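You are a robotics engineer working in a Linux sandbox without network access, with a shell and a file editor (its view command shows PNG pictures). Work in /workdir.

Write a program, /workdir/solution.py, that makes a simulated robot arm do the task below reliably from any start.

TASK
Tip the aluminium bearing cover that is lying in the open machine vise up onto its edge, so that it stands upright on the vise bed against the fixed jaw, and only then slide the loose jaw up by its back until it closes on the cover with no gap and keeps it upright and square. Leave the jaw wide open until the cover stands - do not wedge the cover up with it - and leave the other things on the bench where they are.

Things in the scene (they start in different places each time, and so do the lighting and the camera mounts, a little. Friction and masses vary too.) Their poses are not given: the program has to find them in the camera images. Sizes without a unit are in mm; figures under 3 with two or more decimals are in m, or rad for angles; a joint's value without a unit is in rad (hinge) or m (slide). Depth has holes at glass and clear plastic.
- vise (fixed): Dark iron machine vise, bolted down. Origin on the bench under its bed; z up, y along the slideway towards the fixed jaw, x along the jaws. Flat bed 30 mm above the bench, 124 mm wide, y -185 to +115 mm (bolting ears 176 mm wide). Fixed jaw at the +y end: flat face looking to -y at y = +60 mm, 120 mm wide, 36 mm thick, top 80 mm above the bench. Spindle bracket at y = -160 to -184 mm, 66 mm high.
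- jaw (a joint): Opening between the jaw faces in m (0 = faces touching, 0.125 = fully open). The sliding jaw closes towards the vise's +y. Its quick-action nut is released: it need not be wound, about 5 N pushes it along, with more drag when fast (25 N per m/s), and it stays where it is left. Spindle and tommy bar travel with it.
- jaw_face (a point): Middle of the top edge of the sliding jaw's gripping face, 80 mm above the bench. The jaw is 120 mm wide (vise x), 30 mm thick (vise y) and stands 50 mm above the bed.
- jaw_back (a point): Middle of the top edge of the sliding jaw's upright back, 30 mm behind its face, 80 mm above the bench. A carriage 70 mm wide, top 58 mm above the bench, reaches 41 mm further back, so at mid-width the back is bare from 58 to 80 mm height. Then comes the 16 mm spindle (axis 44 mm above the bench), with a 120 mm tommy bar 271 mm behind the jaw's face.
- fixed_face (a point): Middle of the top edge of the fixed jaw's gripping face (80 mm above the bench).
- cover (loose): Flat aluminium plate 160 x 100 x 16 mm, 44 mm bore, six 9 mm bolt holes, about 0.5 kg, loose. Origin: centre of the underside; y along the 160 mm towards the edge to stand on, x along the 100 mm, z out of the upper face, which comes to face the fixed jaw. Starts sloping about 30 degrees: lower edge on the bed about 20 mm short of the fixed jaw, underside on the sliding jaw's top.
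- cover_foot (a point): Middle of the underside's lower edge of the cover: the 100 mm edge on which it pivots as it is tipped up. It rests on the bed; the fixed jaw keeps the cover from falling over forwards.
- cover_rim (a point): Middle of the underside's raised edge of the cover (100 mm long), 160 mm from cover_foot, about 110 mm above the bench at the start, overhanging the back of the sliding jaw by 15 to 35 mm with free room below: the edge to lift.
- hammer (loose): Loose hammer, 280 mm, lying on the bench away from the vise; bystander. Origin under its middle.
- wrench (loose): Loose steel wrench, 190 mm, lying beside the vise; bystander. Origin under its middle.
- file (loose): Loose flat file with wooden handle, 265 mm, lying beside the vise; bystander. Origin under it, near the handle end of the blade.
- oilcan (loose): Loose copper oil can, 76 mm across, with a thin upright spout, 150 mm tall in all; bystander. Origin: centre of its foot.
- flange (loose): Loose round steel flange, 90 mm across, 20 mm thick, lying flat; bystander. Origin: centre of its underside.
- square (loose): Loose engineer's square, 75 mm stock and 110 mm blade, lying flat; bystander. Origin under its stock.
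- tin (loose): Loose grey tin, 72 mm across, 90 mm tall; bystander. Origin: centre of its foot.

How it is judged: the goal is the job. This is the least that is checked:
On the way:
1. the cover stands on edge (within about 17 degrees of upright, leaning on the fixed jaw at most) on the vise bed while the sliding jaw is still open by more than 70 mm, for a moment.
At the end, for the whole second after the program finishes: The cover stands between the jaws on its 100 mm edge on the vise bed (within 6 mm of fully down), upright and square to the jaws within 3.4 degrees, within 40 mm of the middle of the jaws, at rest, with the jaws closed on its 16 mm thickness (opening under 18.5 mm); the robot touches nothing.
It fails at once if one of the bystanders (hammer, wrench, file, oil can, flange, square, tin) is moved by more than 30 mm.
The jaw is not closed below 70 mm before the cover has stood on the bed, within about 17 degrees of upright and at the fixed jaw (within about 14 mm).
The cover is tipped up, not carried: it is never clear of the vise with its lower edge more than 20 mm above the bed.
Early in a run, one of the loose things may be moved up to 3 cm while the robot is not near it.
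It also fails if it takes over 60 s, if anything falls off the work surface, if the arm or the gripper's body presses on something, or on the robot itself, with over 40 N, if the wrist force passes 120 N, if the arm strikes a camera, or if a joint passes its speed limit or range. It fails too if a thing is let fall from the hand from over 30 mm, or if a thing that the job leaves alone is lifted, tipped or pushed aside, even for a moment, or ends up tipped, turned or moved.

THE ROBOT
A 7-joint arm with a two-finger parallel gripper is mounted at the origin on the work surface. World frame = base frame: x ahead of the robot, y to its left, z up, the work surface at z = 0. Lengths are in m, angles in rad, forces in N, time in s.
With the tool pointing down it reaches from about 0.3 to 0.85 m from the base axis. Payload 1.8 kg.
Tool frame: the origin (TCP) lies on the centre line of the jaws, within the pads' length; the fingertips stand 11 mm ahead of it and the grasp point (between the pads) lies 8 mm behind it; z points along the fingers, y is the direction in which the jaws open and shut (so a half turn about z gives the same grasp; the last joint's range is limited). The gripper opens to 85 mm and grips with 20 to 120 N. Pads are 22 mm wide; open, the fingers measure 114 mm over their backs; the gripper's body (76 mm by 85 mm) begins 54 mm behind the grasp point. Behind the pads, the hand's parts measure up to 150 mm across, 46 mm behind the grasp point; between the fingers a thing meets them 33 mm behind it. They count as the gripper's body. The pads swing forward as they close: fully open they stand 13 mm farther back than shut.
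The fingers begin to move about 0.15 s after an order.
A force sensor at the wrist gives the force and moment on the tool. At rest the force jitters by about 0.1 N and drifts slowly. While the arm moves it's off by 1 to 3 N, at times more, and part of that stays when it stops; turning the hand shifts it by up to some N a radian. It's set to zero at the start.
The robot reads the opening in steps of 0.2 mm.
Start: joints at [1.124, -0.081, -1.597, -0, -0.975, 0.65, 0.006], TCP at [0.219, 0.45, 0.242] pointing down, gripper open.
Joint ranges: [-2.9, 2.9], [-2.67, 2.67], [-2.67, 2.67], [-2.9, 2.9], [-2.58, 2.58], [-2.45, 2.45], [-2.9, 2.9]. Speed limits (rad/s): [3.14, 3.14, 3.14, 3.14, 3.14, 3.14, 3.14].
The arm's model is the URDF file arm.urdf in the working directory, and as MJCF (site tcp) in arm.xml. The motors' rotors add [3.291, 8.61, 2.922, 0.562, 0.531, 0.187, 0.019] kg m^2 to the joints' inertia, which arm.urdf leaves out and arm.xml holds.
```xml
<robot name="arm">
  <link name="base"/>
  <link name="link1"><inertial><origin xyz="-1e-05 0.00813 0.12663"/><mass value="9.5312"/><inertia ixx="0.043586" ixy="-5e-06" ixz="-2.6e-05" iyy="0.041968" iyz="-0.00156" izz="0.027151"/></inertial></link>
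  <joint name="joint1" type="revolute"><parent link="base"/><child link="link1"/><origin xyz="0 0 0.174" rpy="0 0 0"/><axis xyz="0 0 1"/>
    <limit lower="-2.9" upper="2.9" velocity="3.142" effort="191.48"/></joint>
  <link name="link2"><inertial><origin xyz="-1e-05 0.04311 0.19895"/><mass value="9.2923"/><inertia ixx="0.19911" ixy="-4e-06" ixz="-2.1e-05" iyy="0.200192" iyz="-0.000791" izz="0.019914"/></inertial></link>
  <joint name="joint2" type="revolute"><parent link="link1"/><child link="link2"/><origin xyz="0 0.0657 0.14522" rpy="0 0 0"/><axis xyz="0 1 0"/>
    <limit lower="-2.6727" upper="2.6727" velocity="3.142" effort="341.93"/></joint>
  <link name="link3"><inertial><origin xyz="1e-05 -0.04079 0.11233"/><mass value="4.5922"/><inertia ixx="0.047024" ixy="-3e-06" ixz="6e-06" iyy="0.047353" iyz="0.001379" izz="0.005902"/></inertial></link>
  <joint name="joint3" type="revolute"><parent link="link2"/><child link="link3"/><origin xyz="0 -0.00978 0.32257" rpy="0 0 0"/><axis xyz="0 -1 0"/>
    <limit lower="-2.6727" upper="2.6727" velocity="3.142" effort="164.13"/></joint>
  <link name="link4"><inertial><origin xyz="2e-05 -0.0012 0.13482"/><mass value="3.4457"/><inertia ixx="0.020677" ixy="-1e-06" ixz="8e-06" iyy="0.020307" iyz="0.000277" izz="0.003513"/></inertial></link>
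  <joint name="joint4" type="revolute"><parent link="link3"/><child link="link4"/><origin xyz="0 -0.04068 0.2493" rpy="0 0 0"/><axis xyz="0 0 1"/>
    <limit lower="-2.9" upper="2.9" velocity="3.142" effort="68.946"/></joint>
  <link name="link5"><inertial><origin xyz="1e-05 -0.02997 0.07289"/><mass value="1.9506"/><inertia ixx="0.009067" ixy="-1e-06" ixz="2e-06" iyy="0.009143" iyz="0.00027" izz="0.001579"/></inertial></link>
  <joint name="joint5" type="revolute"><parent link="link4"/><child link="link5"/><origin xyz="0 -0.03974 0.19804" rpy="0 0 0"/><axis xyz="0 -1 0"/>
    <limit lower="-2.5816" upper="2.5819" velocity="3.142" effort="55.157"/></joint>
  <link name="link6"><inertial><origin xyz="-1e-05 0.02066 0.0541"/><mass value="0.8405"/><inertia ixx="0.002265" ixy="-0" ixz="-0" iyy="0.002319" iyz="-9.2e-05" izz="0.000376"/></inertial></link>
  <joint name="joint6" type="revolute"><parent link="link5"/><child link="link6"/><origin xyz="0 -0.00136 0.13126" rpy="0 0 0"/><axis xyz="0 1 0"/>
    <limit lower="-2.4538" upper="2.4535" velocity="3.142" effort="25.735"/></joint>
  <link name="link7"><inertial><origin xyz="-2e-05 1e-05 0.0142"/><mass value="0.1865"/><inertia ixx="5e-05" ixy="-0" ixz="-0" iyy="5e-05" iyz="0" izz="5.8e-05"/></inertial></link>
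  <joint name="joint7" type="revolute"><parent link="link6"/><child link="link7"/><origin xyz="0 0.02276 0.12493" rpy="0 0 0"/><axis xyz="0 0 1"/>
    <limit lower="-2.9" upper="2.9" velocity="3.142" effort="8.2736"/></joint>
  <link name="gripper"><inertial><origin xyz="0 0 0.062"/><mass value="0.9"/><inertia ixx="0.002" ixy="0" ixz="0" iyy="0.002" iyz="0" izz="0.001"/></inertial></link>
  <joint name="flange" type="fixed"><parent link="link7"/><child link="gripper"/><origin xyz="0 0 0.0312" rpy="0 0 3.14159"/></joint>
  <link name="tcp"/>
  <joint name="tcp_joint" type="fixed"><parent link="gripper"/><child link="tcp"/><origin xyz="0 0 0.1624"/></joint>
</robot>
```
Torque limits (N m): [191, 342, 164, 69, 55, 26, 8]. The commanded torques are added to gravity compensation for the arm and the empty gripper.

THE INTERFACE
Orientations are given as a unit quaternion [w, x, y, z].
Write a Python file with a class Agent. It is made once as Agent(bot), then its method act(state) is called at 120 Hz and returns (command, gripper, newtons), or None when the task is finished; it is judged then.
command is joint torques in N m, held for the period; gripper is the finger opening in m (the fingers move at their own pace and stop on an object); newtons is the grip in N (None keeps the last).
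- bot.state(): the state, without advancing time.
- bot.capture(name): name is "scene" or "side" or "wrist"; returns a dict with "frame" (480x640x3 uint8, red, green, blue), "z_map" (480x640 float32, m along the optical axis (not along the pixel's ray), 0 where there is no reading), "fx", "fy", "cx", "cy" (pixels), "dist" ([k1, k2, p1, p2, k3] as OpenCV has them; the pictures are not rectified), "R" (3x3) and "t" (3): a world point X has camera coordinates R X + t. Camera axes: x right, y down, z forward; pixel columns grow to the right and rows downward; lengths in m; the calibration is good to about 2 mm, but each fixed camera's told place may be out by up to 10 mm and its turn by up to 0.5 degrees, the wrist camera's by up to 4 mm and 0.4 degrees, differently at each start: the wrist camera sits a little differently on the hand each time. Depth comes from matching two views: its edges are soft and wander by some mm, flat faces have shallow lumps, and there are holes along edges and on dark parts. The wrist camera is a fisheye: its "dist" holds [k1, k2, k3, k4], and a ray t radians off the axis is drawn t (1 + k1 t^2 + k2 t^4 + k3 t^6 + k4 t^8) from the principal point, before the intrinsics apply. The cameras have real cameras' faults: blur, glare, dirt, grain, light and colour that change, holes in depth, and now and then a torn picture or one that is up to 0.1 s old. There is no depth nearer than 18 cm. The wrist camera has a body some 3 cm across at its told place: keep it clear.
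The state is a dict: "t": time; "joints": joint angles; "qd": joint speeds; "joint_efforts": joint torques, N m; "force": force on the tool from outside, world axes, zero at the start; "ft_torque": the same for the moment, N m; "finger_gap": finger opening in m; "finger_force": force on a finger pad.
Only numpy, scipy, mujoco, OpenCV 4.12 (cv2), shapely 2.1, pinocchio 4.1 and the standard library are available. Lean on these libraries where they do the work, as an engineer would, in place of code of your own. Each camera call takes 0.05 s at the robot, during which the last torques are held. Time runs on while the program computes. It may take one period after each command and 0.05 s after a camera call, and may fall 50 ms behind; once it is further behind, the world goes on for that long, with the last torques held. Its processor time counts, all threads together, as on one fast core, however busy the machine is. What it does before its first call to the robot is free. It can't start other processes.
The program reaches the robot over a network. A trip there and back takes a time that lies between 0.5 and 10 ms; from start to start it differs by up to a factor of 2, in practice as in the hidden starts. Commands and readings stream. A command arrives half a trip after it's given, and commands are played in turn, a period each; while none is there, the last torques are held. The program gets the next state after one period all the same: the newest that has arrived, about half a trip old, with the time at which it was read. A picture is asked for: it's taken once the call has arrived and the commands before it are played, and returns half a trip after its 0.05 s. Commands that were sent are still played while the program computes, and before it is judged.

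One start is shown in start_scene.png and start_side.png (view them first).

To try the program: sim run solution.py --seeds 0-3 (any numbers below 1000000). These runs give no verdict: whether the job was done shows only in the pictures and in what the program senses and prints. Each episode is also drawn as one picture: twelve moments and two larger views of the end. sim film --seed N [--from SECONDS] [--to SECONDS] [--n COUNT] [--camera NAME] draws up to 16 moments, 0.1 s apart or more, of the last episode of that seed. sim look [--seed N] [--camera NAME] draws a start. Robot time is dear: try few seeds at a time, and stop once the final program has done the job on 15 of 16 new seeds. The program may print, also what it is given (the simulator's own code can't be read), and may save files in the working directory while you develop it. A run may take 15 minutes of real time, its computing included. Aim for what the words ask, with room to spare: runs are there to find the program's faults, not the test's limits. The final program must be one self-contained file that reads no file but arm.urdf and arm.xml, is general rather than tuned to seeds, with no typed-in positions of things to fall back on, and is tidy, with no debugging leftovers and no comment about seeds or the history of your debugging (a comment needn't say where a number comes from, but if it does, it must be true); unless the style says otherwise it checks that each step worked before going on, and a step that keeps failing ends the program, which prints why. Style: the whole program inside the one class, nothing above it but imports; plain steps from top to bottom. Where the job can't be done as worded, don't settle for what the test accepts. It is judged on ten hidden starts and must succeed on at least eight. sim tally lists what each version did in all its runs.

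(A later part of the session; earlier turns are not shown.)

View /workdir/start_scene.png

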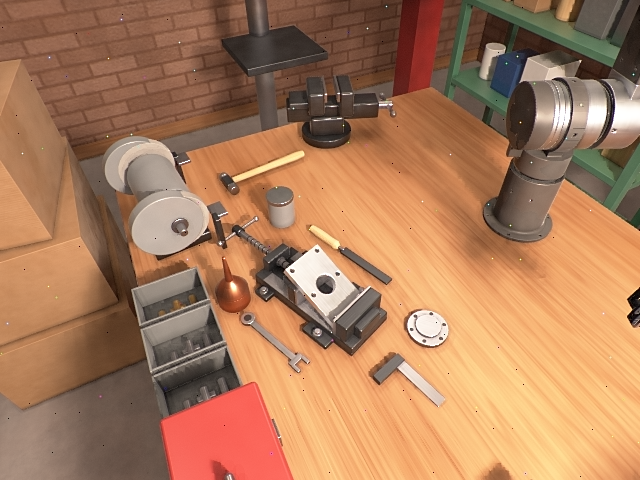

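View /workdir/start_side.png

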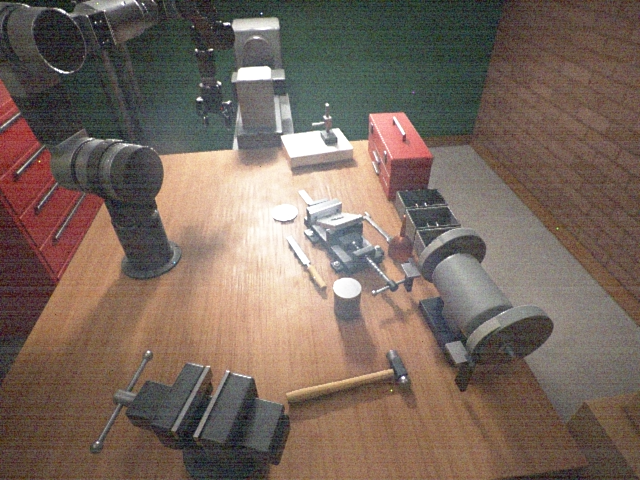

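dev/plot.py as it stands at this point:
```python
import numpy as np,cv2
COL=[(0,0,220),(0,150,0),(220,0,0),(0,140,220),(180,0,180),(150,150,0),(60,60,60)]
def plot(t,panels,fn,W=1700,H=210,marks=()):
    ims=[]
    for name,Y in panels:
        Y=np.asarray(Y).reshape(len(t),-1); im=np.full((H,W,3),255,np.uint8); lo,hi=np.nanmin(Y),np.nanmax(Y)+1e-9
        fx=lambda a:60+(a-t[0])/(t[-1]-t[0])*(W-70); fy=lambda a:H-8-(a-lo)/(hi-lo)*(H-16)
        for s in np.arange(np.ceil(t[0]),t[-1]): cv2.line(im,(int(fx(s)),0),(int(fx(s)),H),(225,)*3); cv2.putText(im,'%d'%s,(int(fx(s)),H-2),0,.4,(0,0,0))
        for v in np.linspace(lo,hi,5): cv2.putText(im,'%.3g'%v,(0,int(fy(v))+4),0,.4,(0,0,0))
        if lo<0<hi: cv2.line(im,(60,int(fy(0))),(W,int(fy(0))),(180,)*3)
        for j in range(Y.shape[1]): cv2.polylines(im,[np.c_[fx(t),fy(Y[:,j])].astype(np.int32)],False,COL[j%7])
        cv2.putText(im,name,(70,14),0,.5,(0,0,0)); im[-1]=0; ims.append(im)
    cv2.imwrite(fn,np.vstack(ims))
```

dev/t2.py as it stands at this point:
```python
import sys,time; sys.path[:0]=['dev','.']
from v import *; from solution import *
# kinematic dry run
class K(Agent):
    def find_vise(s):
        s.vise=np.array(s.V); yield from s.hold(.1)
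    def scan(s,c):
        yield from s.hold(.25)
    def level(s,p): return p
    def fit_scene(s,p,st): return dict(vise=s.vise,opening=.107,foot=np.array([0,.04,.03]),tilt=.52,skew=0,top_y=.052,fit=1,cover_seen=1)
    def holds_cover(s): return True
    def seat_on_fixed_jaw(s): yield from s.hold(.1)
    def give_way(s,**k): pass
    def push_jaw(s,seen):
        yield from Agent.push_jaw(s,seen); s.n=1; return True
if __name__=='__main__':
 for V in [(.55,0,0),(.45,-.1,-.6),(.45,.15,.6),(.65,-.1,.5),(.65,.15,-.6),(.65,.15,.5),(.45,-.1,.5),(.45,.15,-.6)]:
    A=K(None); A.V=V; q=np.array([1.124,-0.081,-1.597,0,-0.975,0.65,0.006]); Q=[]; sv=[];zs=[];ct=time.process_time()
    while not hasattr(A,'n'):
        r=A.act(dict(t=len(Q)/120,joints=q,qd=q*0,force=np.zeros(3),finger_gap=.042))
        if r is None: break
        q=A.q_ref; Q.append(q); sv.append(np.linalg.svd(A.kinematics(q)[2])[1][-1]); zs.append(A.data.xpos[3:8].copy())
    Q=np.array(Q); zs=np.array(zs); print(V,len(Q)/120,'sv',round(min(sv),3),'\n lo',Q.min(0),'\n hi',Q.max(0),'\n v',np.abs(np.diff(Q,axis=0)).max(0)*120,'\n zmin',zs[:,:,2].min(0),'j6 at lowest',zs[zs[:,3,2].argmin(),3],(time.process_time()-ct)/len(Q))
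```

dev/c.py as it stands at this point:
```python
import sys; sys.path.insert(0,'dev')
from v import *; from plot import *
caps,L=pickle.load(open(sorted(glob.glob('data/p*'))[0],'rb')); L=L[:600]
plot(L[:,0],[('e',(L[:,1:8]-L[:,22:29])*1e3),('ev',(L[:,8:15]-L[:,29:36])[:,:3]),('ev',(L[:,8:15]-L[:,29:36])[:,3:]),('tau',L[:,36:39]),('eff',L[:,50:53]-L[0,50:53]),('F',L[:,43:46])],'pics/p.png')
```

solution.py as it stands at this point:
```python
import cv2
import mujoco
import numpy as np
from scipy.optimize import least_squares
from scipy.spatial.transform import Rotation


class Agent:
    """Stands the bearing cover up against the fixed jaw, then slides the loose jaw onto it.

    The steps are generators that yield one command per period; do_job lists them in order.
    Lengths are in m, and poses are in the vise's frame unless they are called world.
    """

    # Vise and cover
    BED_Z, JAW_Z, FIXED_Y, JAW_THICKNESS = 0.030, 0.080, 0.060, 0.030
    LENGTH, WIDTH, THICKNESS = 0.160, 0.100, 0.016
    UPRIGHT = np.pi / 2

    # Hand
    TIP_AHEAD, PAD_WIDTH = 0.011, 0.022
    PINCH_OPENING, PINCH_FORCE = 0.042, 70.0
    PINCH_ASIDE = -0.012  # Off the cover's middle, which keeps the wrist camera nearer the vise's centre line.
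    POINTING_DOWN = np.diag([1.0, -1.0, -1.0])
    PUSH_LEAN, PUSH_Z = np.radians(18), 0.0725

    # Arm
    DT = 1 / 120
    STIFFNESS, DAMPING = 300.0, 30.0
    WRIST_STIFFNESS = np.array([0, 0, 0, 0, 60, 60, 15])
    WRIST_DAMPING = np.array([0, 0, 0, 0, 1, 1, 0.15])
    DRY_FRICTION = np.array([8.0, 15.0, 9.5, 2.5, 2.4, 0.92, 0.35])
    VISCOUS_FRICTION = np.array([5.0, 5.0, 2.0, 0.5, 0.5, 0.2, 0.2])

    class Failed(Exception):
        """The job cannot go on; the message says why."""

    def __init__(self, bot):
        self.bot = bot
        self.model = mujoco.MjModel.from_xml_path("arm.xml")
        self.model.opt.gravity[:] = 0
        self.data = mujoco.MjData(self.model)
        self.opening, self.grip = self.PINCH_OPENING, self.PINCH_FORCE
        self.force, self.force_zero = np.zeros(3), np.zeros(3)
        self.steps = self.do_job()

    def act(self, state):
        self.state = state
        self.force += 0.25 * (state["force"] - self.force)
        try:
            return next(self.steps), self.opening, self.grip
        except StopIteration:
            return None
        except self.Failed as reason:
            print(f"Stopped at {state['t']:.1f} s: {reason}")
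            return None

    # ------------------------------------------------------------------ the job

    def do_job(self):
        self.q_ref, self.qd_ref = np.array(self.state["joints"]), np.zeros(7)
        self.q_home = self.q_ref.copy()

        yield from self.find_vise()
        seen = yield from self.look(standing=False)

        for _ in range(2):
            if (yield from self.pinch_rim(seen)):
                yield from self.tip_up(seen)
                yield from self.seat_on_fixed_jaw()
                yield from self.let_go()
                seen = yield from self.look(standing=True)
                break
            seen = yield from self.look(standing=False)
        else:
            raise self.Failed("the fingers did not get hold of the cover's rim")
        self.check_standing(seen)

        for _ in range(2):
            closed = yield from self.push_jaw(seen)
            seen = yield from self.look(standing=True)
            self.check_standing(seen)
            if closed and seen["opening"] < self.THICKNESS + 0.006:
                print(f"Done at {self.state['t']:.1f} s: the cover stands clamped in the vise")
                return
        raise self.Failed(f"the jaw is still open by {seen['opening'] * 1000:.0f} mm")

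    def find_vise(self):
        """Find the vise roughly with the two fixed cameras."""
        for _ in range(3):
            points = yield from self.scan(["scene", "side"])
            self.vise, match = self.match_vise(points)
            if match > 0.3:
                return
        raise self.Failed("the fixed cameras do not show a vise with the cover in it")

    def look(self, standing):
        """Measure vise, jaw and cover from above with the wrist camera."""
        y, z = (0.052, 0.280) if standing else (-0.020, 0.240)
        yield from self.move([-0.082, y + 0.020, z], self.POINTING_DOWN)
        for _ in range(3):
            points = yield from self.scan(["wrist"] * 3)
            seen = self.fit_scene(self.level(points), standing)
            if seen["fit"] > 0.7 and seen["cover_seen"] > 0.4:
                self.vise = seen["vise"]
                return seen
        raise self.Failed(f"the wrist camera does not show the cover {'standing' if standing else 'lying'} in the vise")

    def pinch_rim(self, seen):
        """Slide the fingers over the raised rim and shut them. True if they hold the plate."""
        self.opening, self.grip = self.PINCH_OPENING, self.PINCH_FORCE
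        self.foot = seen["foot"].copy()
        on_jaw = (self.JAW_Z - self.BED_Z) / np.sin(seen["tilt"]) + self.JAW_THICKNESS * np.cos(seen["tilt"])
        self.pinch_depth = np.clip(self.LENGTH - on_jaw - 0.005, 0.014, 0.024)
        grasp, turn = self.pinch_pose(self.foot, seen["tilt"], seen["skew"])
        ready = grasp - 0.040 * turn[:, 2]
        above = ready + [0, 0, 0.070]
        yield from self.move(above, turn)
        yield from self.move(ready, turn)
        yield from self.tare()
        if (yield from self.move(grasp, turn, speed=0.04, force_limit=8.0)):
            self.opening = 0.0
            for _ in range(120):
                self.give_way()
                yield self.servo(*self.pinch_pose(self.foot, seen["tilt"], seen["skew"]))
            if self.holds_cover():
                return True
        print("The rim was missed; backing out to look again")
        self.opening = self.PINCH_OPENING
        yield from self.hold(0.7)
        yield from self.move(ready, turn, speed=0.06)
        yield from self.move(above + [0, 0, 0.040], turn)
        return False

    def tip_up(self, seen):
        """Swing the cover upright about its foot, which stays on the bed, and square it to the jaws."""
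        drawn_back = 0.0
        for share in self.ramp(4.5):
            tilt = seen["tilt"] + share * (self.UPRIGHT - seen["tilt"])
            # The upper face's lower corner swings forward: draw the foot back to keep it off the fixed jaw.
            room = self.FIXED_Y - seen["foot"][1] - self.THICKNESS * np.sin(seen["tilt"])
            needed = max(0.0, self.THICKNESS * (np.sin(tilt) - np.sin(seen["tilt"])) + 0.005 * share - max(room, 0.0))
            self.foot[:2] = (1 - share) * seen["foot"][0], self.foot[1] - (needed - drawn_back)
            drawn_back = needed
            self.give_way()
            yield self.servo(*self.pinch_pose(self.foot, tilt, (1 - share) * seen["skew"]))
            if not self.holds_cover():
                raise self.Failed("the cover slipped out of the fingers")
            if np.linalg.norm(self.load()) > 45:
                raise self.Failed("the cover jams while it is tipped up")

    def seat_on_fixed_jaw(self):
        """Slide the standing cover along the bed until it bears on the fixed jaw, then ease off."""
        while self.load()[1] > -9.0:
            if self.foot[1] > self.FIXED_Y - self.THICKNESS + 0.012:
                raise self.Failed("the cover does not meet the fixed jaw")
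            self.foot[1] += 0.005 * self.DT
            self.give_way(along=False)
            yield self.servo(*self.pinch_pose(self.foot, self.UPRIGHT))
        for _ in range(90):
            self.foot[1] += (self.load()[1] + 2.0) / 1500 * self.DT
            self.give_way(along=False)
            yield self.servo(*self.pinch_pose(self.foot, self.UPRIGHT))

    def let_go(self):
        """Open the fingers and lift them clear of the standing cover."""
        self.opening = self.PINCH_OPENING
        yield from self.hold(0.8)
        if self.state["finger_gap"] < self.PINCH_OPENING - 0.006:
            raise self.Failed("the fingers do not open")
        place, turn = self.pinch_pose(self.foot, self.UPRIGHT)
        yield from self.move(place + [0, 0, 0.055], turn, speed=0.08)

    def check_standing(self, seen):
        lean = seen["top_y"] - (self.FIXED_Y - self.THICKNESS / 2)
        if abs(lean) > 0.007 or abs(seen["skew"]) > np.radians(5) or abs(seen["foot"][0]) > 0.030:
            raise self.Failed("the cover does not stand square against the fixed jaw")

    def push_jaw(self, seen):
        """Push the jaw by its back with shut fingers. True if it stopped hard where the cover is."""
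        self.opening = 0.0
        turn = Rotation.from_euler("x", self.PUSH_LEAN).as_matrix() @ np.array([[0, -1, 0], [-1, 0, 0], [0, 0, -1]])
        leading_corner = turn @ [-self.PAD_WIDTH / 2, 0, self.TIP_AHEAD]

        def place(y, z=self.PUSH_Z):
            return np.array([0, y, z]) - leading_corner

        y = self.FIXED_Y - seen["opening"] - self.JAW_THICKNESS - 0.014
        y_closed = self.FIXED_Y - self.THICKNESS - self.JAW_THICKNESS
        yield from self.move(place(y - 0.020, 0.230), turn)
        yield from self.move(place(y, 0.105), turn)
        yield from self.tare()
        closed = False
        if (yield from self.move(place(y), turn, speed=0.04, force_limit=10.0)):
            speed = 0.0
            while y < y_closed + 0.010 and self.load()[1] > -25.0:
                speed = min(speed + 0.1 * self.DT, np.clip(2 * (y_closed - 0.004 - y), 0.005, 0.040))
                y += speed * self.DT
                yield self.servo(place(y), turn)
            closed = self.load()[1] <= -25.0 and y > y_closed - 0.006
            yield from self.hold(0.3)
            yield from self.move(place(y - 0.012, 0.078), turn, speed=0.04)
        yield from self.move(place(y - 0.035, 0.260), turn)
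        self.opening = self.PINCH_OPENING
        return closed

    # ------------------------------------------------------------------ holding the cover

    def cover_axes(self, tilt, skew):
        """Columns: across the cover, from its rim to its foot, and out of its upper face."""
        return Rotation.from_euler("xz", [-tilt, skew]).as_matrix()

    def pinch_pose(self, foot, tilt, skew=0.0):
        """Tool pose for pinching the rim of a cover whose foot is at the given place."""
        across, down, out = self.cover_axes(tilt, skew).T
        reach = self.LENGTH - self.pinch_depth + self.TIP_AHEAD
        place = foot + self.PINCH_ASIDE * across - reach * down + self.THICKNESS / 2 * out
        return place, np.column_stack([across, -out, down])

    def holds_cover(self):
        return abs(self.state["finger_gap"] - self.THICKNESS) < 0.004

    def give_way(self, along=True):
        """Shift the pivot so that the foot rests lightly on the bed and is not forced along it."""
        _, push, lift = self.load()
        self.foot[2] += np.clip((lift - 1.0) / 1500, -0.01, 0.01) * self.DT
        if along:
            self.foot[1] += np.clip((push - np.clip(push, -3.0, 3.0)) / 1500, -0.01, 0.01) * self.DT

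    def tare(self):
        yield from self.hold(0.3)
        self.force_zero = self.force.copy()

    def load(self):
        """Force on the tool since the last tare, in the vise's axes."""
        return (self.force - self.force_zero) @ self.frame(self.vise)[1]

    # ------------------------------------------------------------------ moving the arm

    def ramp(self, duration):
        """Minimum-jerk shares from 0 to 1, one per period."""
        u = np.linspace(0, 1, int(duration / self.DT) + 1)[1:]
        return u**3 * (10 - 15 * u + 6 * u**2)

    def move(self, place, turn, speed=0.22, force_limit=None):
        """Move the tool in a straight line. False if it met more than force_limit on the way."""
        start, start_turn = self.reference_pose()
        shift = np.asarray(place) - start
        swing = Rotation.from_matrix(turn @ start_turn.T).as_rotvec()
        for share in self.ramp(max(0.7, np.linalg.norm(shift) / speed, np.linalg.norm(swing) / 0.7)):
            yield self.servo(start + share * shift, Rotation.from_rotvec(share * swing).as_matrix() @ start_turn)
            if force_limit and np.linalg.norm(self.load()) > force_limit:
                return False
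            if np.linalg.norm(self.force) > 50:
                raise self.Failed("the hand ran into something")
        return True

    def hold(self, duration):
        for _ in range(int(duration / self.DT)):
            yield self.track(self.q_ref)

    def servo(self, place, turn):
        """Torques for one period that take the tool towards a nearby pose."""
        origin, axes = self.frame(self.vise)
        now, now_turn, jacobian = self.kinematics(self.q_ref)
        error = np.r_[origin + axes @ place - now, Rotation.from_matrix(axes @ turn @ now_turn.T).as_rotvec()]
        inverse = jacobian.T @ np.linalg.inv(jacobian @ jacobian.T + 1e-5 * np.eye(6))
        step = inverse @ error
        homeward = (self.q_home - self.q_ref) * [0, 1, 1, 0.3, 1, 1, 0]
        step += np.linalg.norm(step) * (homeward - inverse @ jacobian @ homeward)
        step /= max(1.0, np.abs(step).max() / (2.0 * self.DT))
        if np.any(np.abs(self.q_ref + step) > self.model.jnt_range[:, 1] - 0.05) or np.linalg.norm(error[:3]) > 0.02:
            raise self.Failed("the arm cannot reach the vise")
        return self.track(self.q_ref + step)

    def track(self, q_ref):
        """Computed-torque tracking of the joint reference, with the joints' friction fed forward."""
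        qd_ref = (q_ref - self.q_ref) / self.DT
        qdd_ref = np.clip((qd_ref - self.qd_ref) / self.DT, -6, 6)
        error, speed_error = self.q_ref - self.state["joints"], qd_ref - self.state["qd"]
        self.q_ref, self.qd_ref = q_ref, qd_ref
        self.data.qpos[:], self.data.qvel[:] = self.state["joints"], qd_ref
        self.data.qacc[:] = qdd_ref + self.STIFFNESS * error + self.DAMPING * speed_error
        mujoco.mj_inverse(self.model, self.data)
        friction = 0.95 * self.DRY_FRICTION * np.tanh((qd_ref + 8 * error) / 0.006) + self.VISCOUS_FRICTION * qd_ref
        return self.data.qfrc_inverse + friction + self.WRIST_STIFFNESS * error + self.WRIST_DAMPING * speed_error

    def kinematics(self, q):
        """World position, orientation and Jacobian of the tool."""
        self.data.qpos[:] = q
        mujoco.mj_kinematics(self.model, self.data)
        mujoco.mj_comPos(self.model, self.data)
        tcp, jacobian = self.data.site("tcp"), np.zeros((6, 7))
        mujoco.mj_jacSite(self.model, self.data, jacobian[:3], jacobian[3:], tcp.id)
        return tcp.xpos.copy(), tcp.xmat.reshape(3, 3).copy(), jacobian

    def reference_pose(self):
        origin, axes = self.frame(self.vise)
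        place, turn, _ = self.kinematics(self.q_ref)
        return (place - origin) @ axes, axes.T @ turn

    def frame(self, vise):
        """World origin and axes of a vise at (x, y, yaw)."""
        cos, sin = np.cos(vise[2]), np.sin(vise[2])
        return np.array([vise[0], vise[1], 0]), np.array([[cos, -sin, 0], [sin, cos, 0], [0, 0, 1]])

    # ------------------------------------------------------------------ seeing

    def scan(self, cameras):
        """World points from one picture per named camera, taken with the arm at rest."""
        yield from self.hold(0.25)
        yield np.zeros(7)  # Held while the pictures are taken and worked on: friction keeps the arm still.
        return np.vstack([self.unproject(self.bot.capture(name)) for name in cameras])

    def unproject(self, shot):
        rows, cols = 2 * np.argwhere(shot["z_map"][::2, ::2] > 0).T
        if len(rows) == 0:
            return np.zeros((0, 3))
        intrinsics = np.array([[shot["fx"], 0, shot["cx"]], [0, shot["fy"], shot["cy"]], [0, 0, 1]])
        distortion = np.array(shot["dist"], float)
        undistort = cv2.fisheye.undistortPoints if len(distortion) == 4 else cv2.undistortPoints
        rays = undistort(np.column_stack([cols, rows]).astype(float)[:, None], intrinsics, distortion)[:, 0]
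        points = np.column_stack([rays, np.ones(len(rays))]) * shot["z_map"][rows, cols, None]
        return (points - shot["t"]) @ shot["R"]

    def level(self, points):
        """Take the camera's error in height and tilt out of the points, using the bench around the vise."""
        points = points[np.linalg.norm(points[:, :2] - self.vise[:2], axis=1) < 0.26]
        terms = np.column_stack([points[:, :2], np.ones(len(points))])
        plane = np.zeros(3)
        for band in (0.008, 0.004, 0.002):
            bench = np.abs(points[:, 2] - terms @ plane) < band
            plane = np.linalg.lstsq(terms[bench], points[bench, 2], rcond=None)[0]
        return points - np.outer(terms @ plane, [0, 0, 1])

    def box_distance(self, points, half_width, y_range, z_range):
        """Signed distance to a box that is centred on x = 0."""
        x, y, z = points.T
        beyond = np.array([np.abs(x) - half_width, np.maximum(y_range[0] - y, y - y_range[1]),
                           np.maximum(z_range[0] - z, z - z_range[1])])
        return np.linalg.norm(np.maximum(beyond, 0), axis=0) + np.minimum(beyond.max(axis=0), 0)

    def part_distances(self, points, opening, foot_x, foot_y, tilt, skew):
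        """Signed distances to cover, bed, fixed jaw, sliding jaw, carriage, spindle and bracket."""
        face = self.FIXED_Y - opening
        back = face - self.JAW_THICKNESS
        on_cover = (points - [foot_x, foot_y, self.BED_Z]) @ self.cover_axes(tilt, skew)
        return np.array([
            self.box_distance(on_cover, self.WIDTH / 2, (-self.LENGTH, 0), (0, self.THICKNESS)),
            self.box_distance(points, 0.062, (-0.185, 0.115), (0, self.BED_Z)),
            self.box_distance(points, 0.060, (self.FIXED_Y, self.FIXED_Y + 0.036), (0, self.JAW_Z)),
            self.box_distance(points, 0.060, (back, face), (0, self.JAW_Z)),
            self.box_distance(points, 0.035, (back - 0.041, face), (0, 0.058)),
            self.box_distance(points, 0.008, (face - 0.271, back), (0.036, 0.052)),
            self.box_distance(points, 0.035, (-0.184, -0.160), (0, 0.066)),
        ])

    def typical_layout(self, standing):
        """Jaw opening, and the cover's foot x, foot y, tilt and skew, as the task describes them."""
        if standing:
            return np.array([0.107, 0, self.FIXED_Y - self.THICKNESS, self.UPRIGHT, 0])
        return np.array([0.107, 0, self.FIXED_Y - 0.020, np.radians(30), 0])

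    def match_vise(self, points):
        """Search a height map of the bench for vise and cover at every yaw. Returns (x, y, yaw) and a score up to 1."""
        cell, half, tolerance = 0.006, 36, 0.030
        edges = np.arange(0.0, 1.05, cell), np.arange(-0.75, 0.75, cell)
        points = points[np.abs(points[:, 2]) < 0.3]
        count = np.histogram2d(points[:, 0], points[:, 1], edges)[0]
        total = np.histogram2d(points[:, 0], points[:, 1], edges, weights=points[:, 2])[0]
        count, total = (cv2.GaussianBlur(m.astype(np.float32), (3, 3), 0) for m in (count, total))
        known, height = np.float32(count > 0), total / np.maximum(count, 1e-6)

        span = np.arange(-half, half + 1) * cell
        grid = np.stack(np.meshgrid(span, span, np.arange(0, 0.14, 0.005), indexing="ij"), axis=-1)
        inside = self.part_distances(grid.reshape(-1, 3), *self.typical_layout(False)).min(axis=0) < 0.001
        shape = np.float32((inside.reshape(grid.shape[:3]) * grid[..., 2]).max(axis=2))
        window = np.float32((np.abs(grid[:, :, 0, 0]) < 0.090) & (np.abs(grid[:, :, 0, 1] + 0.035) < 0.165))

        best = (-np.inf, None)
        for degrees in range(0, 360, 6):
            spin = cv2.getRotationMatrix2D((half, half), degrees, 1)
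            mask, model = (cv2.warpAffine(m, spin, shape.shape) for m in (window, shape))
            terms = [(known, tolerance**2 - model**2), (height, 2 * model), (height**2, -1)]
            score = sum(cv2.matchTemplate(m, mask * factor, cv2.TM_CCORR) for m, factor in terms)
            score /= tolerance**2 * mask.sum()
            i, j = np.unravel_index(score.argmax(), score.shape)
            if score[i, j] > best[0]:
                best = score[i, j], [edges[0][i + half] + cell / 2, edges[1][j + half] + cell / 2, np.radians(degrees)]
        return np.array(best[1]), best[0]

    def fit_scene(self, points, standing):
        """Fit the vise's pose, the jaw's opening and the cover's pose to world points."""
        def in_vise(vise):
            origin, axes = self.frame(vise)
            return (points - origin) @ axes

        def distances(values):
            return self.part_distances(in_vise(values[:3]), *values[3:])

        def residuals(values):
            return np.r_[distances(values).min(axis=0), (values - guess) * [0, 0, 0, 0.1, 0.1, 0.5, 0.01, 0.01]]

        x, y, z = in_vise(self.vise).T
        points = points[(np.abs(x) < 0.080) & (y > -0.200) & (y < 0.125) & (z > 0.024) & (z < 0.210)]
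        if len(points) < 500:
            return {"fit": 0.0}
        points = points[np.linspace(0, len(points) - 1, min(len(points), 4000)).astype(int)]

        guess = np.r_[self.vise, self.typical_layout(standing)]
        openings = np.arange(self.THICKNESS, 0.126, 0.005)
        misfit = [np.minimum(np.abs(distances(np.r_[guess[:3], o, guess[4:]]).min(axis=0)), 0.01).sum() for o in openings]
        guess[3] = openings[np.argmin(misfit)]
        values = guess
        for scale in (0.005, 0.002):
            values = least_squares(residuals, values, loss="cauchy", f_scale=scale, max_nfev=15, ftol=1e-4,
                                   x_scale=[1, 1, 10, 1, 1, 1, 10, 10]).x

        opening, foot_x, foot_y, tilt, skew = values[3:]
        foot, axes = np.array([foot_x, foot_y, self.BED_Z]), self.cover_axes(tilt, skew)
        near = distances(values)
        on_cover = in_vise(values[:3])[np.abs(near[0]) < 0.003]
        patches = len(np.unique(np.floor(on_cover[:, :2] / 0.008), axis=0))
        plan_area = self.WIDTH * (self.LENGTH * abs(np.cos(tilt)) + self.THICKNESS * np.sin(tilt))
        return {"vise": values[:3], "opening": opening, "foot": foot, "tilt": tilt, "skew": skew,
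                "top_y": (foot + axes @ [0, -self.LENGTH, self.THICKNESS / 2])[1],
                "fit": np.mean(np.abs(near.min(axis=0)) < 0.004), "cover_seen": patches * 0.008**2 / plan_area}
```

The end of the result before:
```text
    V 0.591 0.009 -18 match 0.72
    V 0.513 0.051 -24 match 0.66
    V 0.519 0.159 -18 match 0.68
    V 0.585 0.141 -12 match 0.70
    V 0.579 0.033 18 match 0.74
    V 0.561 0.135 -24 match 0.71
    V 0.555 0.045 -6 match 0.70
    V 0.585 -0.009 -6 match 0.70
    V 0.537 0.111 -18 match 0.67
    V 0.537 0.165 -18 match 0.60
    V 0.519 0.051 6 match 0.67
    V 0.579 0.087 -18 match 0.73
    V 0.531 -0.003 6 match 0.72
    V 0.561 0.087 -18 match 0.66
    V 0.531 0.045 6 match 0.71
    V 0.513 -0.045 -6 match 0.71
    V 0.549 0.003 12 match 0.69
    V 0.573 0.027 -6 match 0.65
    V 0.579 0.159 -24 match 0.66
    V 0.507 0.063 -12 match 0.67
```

```bash
cd /workdir; python - <<'E'
s=open('solution.py').read()
a="""        above = ready + [0, 0, 0.070]
        yield from self.move(above, turn)
"""
assert a in s
s=s.replace(a,"""        above, steeper = ready + [0, 0, 0.060], self.pinch_pose(self.foot, seen["tilt"] + 0.3)[1]
        yield from self.move(above, steeper)
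""").replace("self.move(above + [0, 0, 0.040], turn)","self.move(above, steeper)")
open('solution.py','w').write(s)
s=open('dev/t2.py').read()
import re
s=re.sub(r"for V in \[.*\]:","for V in [(.6,-.05,.45),(.62,-.07,.5),(.6,.17,.45),(.5,.17,-.45),(.5,-.05,-.45),(.6,.17,-.45)]:",s).replace("[0,.04,.03]),tilt=.52","[0,.052,.03]),tilt=.47")
open('dev/t2.py','w').write(s)
E
python dev/t2.py
cat > dev/tail.py <<'E'

import pickle,time
Base=Agent
class Agent(Base):
    def __init__(s,bot):
        super().__init__(bot); s.L=[]; s.scans=[]
    def act(s,st):
        r=super().act(st)
        if hasattr(s,'vise'):
            o,R=s.frame(s.vise); p,T,_=s.kinematics(st['joints']); pr,Tr,_=s.kinematics(s.q_ref)
            s.L.append(np.r_[st['t'],(p-o)@R,(pr-p)@R,Rotation.from_matrix(Tr@T.T).as_rotvec()@R,s.load(),st['ft_torque']@R,st['finger_gap'],getattr(s,'foot',np.full(3,np.nan)),st['joints'],st['finger_force']])
        if r is None: pickle.dump((np.array(s.L),s.scans),open('data/r_%.3f_%.3f.pkl'%tuple(s.vise[:2]),'wb')); print('log r_%.3f_%.3f'%tuple(s.vise[:2]))
        return r
    def fit_scene(s,P,st):
        v=s.vise.copy(); r=super().fit_scene(P,st); s.scans.append((P.astype('f4'),st,v,r)); print('%.1f'%s.state['t'],{k:np.round(x,4).tolist() for k,x in r.items()}); return r
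    def let_go(s):
        print('%.1f seated'%s.state['t'],s.foot.round(4),s.load().round(1),'depth',round(s.pinch_depth,4)); yield from super().let_go()
E
cat > dev/go.sh <<'E'
cd /workdir; cat solution.py dev/tail.py > dev/logged.py; sim run dev/logged.py --seeds $1
E
cat > dev/pl.py <<'E'
import sys,pickle; sys.path[:0]=['dev']
from plot import *
L,_=pickle.load(open('data/%s.pkl'%sys.argv[1],'rb'))
if len(sys.argv)>2: L=L[(L[:,0]>float(sys.argv[2]))&(L[:,0]<float(sys.argv[3]))]
F=np.nan_to_num(L[:,17:20]-[0,.044,.03])
plot(L[:,0],[('pos',L[:,1:4]*1e3),('err mm',L[:,4:7]*1e3),('rot mrad',L[:,7:10]*1e3),('load',L[:,10:13]),('torque',L[:,13:16]),('gap',L[:,16]*1e3),('foot',F*1e3)],'pics/p.png',H=190)
E
bash dev/go.sh 1
```

```text
(0.6, -0.05, 0.45) 26.816666666666666 sv 0.075 
 lo [-0.549 -0.329 -1.8   -0.    -1.083  0.587 -0.823] 
 hi [ 1.124  1.357 -0.321  0.738 -0.5    1.843  0.898] 
 v [0.997 1.664 1.611 0.799 0.513 1.411 1.054] 
 zmin [0.388 0.361 0.312 0.236 0.194] j6 at lowest [ 0.737 -0.397  0.236] 0.0002933548508390304
(0.62, -0.07, 0.5) 26.933333333333334 sv 0.003 
 lo [-0.507 -0.32  -1.793 -0.    -1.079  0.589 -0.854] 
 hi [ 1.124  1.601  0.011  0.776 -0.039  2.34   0.84 ] 
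 v [0.986 1.773 2.    0.776 2.    2.    1.092] 
 zmin [0.31  0.305 0.273 0.236 0.194] j6 at lowest [ 0.774 -0.41   0.236] 0.0002557876757425742
(0.6, 0.17, 0.45) 26.016666666666666 sv 0.144 
 lo [-0.338 -0.164 -1.671 -0.    -1.01   0.625 -0.692] 
 hi [ 1.124  1.051 -0.775  0.81  -0.722  1.326  1.215] 
 v [0.94  1.292 1.035 1.029 0.267 0.879 0.944] 
 zmin [0.479 0.415 0.326 0.235 0.194] j6 at lowest [ 0.738 -0.177  0.235] 0.00028284061787315826
(0.5, 0.17, -0.45) 26.258333333333333 sv 0.184 
 lo [-0.802 -0.482 -2.285 -0.    -1.048  0.288 -0.735] 
 hi [ 1.124  0.102 -1.446  1.05  -0.792  0.724  2.096] 
 v [1.833 0.951 0.997 1.43  0.387 0.642 2.   ] 
 zmin [0.605 0.48  0.326 0.236 0.194] j6 at lowest [ 0.313 -0.154  0.236] 0.000269319213900349
(0.5, -0.05, -0.45) 26.325 sv 0.223 
 lo [-1.075 -0.42  -1.896 -0.    -1.127  0.39  -0.804] 
 hi [ 1.124  0.364 -1.576  0.86  -0.847  0.778  1.631] 
 v [1.718 0.932 0.557 1.274 0.352 0.524 1.781] 
 zmin [0.614 0.477 0.338 0.237 0.194] j6 at lowest [ 0.313 -0.373  0.237] 0.00023528479075656848
(0.6, 0.17, -0.45) 26.258333333333333 sv 0.191 
 lo [-0.636 -0.163 -2.034 -0.    -0.989  0.364 -0.665] 
 hi [ 1.124  0.359 -1.182  1.136 -0.708  0.828  2.078] 
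 v [1.533 0.759 0.985 1.54  0.328 0.706 1.969] 
 zmin [0.621 0.476 0.322 0.235 0.194] j6 at lowest [ 0.414 -0.155  0.235] 0.0002528674338305301
seed 1: ran (31.84 s, 0.12 s of it while the program computed)
  peaks (forces smoothed over 0.04 s; joint_speed as a share of its limit): {'wrist_N': 28.82, 'joint_speed': 0.38}
  printed:
    2.5 {'vise': [0.5464, 0.1618, 0.3636], 'opening': 0.1083, 'foot': [-0.0007, 0.0529, 0.03], 'tilt': 0.4789, 'skew': -0.0018, 'top_y': -0.0854, 'fit': 0.936, 'cover_seen': 1.084}
    13.2 seated [-0.      0.0413  0.0266] [ 0.4 -5.8  1.2] depth 0.0199
    15.6 {'vise': [0.5466, 0.1634, 0.3555], 'opening': 0.1057, 'foot': [0.0008, 0.0461, 0.03], 'tilt': 1.5457, 'skew': 0.0067, 'top_y': 0.0501, 'fit': 0.9382, 'cover_seen': 1.3431}
    30.3 {'vise': [0.5455, 0.1622, 0.3704], 'opening': 0.0173, 'foot': [-0.0001, 0.0475, 0.03], 'tilt': 1.5503, 'skew': -0.0131, 'top_y': 0.0522, 'fit': 0.9402, 'cover_seen': 1.3608}
    Done at 30.3 s: the cover stands clamped in the vise
    log r_0.546_0.162
seed 1 drawn, picture: /workdir/pics/film_24_1.png
1 run
```

```bash
cd /workdir; python dev/pl.py r_0.546_0.162
```

View /workdir/pics/p.png

View /workdir/pics/film_24_1.png

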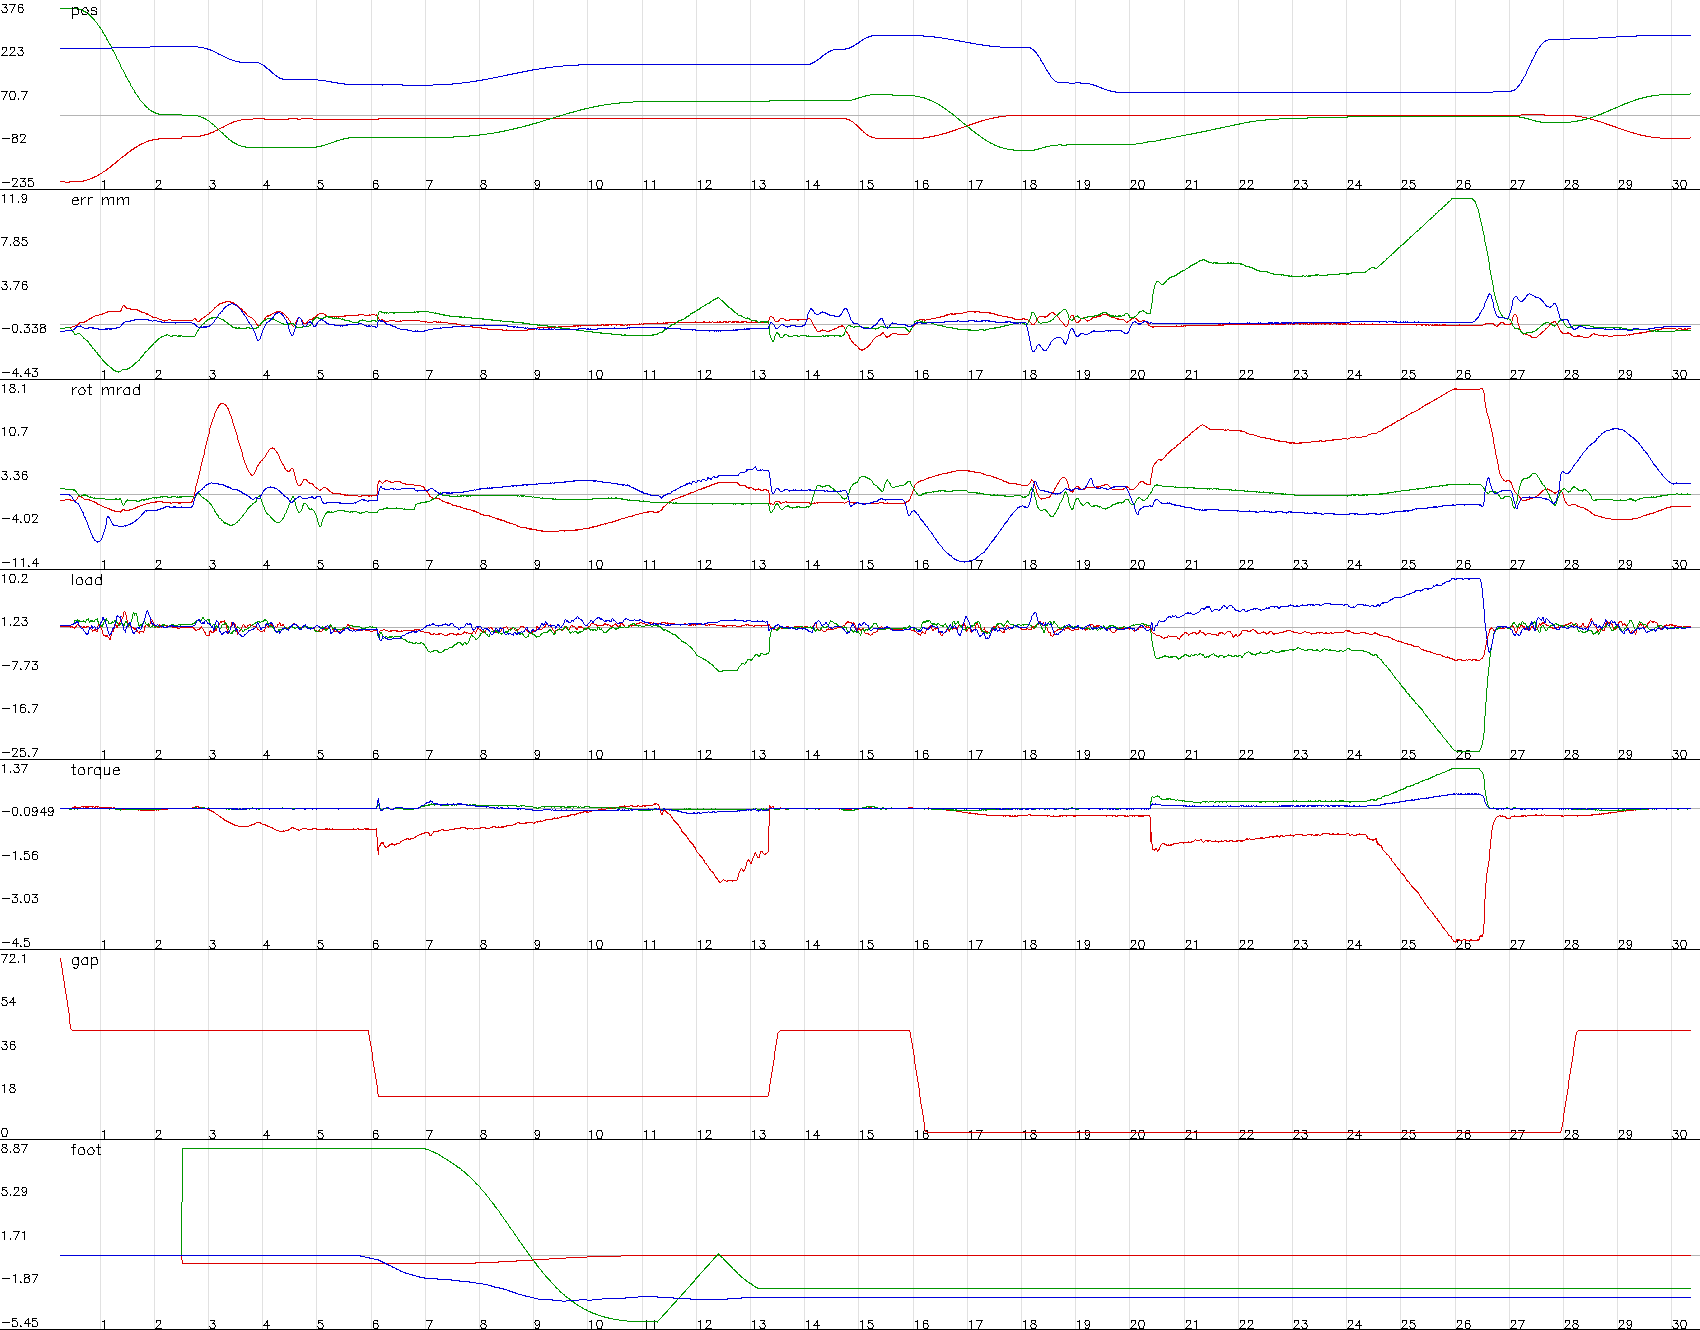

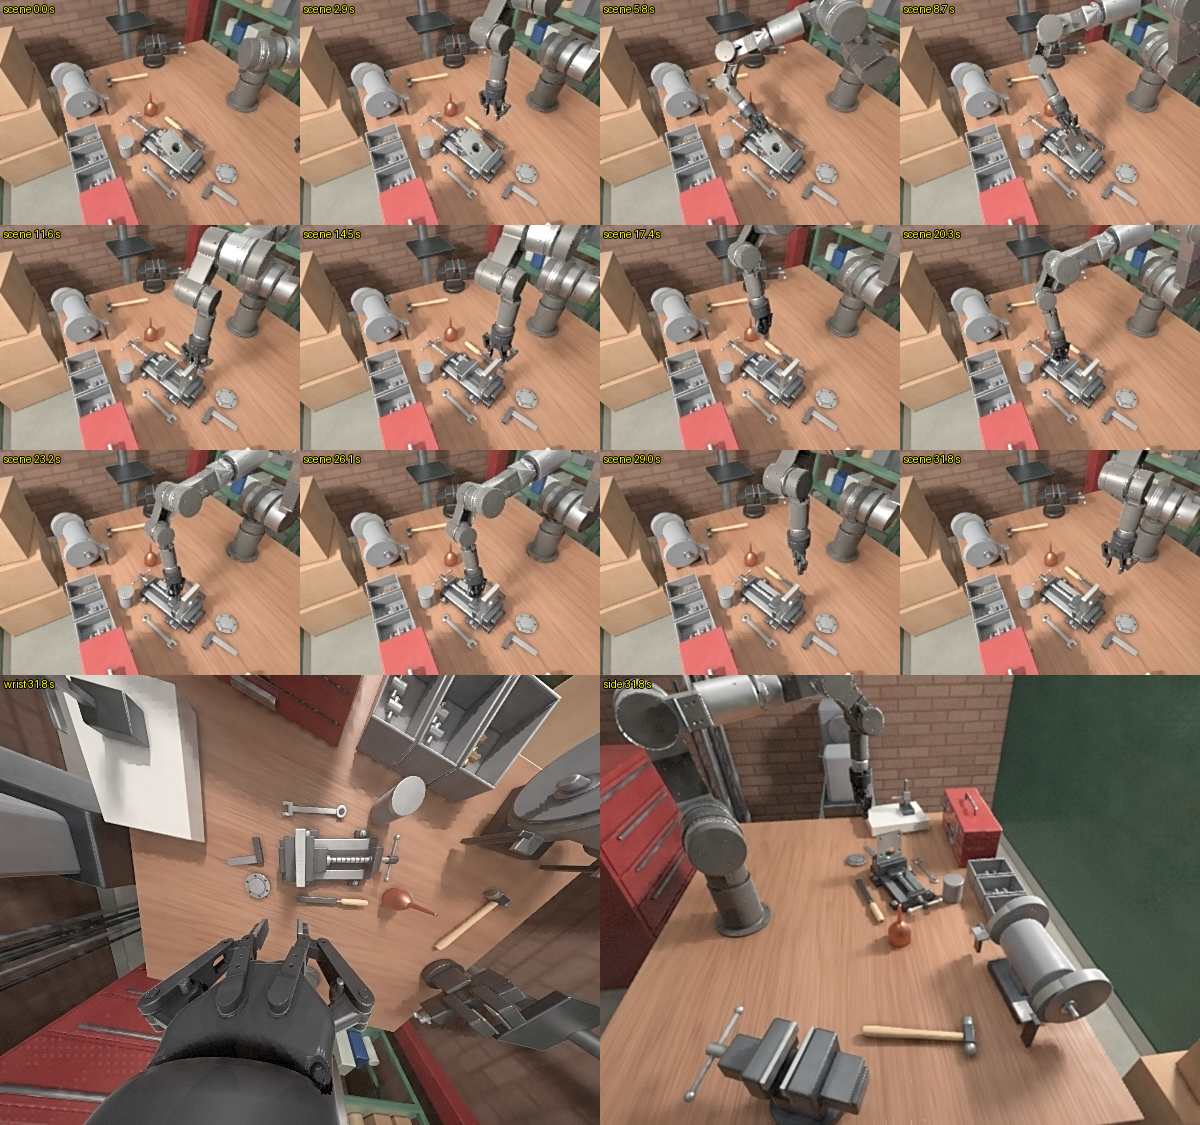

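```bash
cd /workdir; python - <<'E'
s=open('solution.py').read()
def rep(a,b):
    global s
    assert s.count(a)==1,a
    s=s.replace(a,b)
def block(a,b,new):
    global s
    i=s.index(a); j=s.index(b,i); s=s[:i]+new+s[j:]
block("        yield from self.find_vise()\n","    def find_vise",'''        yield from self.find_vise()
        seen = yield from self.calibrate_wrist_camera()

        for attempt in range(2):
            if attempt:
                seen = yield from self.look(standing=False)
                if not seen:
                    raise self.Failed("the cover neither stands at the fixed jaw nor lies ready to be tipped")
            if not (yield from self.pinch_rim(seen)):
                continue
            yield from self.tip_up(seen)
            yield from self.seat_on_fixed_jaw()
            yield from self.let_go()
            seen = yield from self.look(standing=True)
            if self.stands_square(seen):
                break
        else:
            raise self.Failed("the cover could not be stood up")

        for _ in range(2):
            stopped_on_cover = yield from self.push_jaw(seen)
            seen = yield from self.look(standing=True)
            if not self.stands_square(seen):
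                raise self.Failed("the cover no longer stands square after the jaw was pushed")
            if stopped_on_cover and seen["opening"] < self.THICKNESS + 0.006:
                print(f"Done at {self.state['t']:.1f} s: the cover stands clamped in the vise")
                return
        raise self.Failed(f"the jaw did not close on the cover; it looks {seen['opening'] * 1000:.0f} mm open")

''')
block("    def look(self","    def pinch_rim",'''    def calibrate_wrist_camera(self):
        """Look twice, a quarter turn of the hand apart: the vise's apparent shift gives the camera's mounting error."""
        views = []
        for spin in (np.pi / 2, 0.0):
            seen = yield from self.look(standing=False, spin=spin)
            if not seen:
                raise self.Failed("the wrist camera does not show the cover lying in the vise")
            views.append((self.vise[:2], self.kinematics(self.state["joints"])[1][:2, :2]))
        (first, first_turn), (second, second_turn) = views
        self.camera_error = np.linalg.solve(first_turn - second_turn, first - second)
        if np.linalg.norm(self.camera_error) > 0.012:
            raise self.Failed("the wrist camera's two views of the vise disagree")
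        self.vise = self.vise - np.r_[second_turn @ self.camera_error, 0]
        return seen

    def look(self, standing, spin=0.0):
        """Measure vise, jaw and cover from straight above. None if the cover is not as expected."""
        viewpoint = np.array([0, 0.052, 0.410] if standing else [0, -0.020, 0.370])
        turn = Rotation.from_euler("z", spin).as_matrix() @ self.POINTING_DOWN
        yield from self.move(viewpoint - turn @ self.CAMERA_IN_TOOL, turn)
        for _ in range(3):
            points = yield from self.scan(["wrist"] * 3)
            points[:, :2] -= self.kinematics(self.state["joints"])[1][:2, :2] @ self.camera_error
            seen = self.fit_scene(self.level(points), standing)
            if seen["fit"] > 0.7 and seen["cover_seen"] > 0.4:
                self.vise = seen["vise"]
                return seen
        return None

''')
rep("""    POINTING_DOWN =""","""    CAMERA_IN_TOOL = np.array([0.082, 0.021, -0.131])
    POINTING_DOWN =""")
rep("""        self.steps = self.do_job()""","""        self.camera_error = np.zeros(2)
        self.steps = self.do_job()""")
block("    def check_standing","    def push_jaw",'''    def stands_square(self, seen):
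        if not seen:
            return False
        lean = seen["top_y"] - (self.FIXED_Y - self.THICKNESS / 2)
        return abs(lean) < 0.007 and abs(seen["skew"]) < np.radians(5) and abs(seen["foot"][0]) < 0.030

''')
block("        closed = False\n","        self.opening = self.PINCH_OPENING\n        return closed",'''        closed = False
        if (yield from self.move(place(y), turn, speed=0.04, force_limit=10.0)):
            speed, to_go = 0.0, y_closed - y
            while y < y_closed + 0.025 and to_go > -0.006 and self.load()[1] > -25.0:
                speed = min(speed + 0.1 * self.DT, np.clip(2 * to_go, 0.007, 0.040))
                y += speed * self.DT
                yield self.servo(place(y), turn)
                to_go = place(y_closed)[1] - self.tool_pose(self.state["joints"])[0][1]
            closed = self.load()[1] <= -25.0 and abs(to_go) < 0.005
            yield from self.hold(0.3)
            y = y_closed - to_go - 0.012
            yield from self.move(place(y), turn, speed=0.03)
        yield from self.move(place(y - 0.025, 0.260), turn)
''')
rep("start, start_turn = self.reference_pose()","start, start_turn = self.tool_pose(self.q_ref)")
rep("""    def reference_pose(self):
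        origin, axes = self.frame(self.vise)
        place, turn, _ = self.kinematics(self.q_ref)
""","""    def tool_pose(self, q):
        origin, axes = self.frame(self.vise)
        place, turn, _ = self.kinematics(q)
""")
rep("speed=0.22","speed=0.2"); rep("np.linalg.norm(swing) / 0.7","np.linalg.norm(swing) / 0.6")
rep("""        for _ in range(90):
            self.foot[1] += (self.load()[1] + 2.0) / 1500 * self.DT""","""        for _ in range(180):
            self.foot[1] += (self.load()[1] + 2.5) / 1200 * self.DT""")
rep("self.LENGTH - on_jaw - 0.005, 0.014, 0.024","self.LENGTH - on_jaw - 0.006, 0.014, 0.024")
open('solution.py','w').write(s)
t=open('dev/tail.py').read()
t=t.replace("'depth',round(s.pinch_depth,4))","'depth',round(s.pinch_depth,4),'camerr',s.camera_error.round(4))")
t+='''    def hold(s,d):
        if d==.3 and s.load()[1]<-15: print('stall: corner y',round(s.tool_pose(s.state['joints'])[0][1]+.011*np.cos(s.PUSH_LEAN)+.011*np.sin(s.PUSH_LEAN),4),s.load().round(1))
        yield from super().hold(d)
'''
open('dev/tail.py','w').write(t)
E
bash dev/go.sh 1; bash dev/go.sh 13-14
```

```text
seed 1: ran (36.83 s, 0.05 s of it while the program computed)
  peaks (forces smoothed over 0.04 s; joint_speed as a share of its limit): {'wrist_N': 27.99, 'joint_speed': 0.43}
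  printed:
    3.3 {'vise': [0.5479, 0.1549, 0.3625], 'opening': 0.1118, 'foot': [-0.0004, 0.0527, 0.03], 'tilt': 0.4797, 'skew': -0.0018, 'top_y': -0.0856, 'fit': 0.943, 'cover_seen': 1.0715}
    6.2 {'vise': [0.5464, 0.1615, 0.3673], 'opening': 0.1097, 'foot': [-0.0004, 0.0529, 0.03], 'tilt': 0.4795, 'skew': -0.0058, 'top_y': -0.0854, 'fit': 0.9358, 'cover_seen': 1.0628}
    18.6 seated [-0.      0.0444  0.0308] [-0.  -3.6  0.7] depth 0.019 camerr [-0.003  -0.0038]
    21.0 {'vise': [0.5508, 0.16, 0.3604], 'opening': 0.1048, 'foot': [0.0007, 0.0434, 0.03], 'tilt': 1.5674, 'skew': 0.0264, 'top_y': 0.0509, 'fit': 0.9342, 'cover_seen': 1.6246}
    stall: corner y 0.0146 [ -6.9 -25.    9.3]
    35.4 {'vise': [0.5493, 0.1604, 0.37], 'opening': 0.0197, 'foot': [0.0021, 0.0474, 0.03], 'tilt': 1.5445, 'skew': -0.0078, 'top_y': 0.0512, 'fit': 0.9445, 'cover_seen': 1.2351}
    Done at 35.4 s: the cover stands clamped in the vise
    log r_0.549_0.160
seed 1 drawn, picture: /workdir/pics/film_25_1.png
1 run
seed 13: ran (36.9 s, 0.17 s of it while the program computed)
  peaks (forces smoothed over 0.04 s; joint_speed as a share of its limit): {'wrist_N': 27.12, 'joint_speed': 0.44}
  printed:
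    3.3 {'vise': [0.5901, 0.1373, 6.0887], 'opening': 0.1055, 'foot': [0.0055, 0.0519, 0.03], 'tilt': 0.4821, 'skew': 0.0003, 'top_y': -0.0861, 'fit': 0.9445, 'cover_seen': 1.051}
    6.4 {'vise': [0.5864, 0.1368, 6.0864], 'opening': 0.1093, 'foot': [0.0062, 0.0518, 0.03], 'tilt': 0.4831, 'skew': -0.0006, 'top_y': -0.0862, 'fit': 0.9352, 'cover_seen': 1.0386}
    19.0 seated [0.     0.0445 0.0308] [ 1.  -3.8  0.8] depth 0.0198 camerr [-0.0011  0.0024]
    21.5 {'vise': [0.5862, 0.14, 6.1004], 'opening': 0.1038, 'foot': [0.0032, 0.0329, 0.03], 'tilt': 1.6358, 'skew': -0.0105, 'top_y': 0.0513, 'fit': 0.943, 'cover_seen': 1.2871}
    stall: corner y 0.0138 [ -0.4 -25.    9.9]
    35.5 {'vise': [0.5868, 0.1407, 6.1005], 'opening': 0.0198, 'foot': [0.0005, 0.0325, 0.03], 'tilt': 1.6367, 'skew': 0.0039, 'top_y': 0.051, 'fit': 0.949, 'cover_seen': 1.2802}
    Done at 35.5 s: the cover stands clamped in the vise
    log r_0.587_0.141
seed 14: ran (37.86 s, 0.06 s of it while the program computed)
  peaks (forces smoothed over 0.04 s; joint_speed as a share of its limit): {'wrist_N': 26.26, 'joint_speed': 0.41}
  printed:
    3.9 {'vise': [0.583, 0.0267, 0.2907], 'opening': 0.111, 'foot': [0.0017, 0.0523, 0.03], 'tilt': 0.4695, 'skew': -0.0038, 'top_y': -0.0868, 'fit': 0.938, 'cover_seen': 1.0117}
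    6.9 {'vise': [0.5801, 0.0288, 0.2943], 'opening': 0.1118, 'foot': [0.0019, 0.0526, 0.03], 'tilt': 0.4682, 'skew': -0.0053, 'top_y': -0.0866, 'fit': 0.9412, 'cover_seen': 1.0624}
    19.6 seated [0.     0.0452 0.0306] [ 0.9 -3.6  1.5] depth 0.0164 camerr [-0.0025 -0.0004]
    22.0 {'vise': [0.5819, 0.0314, 0.2936], 'opening': 0.1073, 'foot': [0.0008, 0.0314, 0.03], 'tilt': 1.6373, 'skew': -0.0001, 'top_y': 0.05, 'fit': 0.9442, 'cover_seen': 1.5885}
    stall: corner y 0.0133 [ -5.  -25.    5.2]
    36.4 {'vise': [0.5825, 0.0313, 0.2855], 'opening': 0.0201, 'foot': [-0.0016, 0.0324, 0.03], 'tilt': 1.6364, 'skew': 0.0079, 'top_y': 0.0509, 'fit': 0.9515, 'cover_seen': 1.3304}
    Done at 36.4 s: the cover stands clamped in the vise
    log r_0.583_0.031
seed 13 drawn, picture: /workdir/pics/film_27_13.png
seed 14 drawn, picture: /workdir/pics/film_27_14.png
2 run
```

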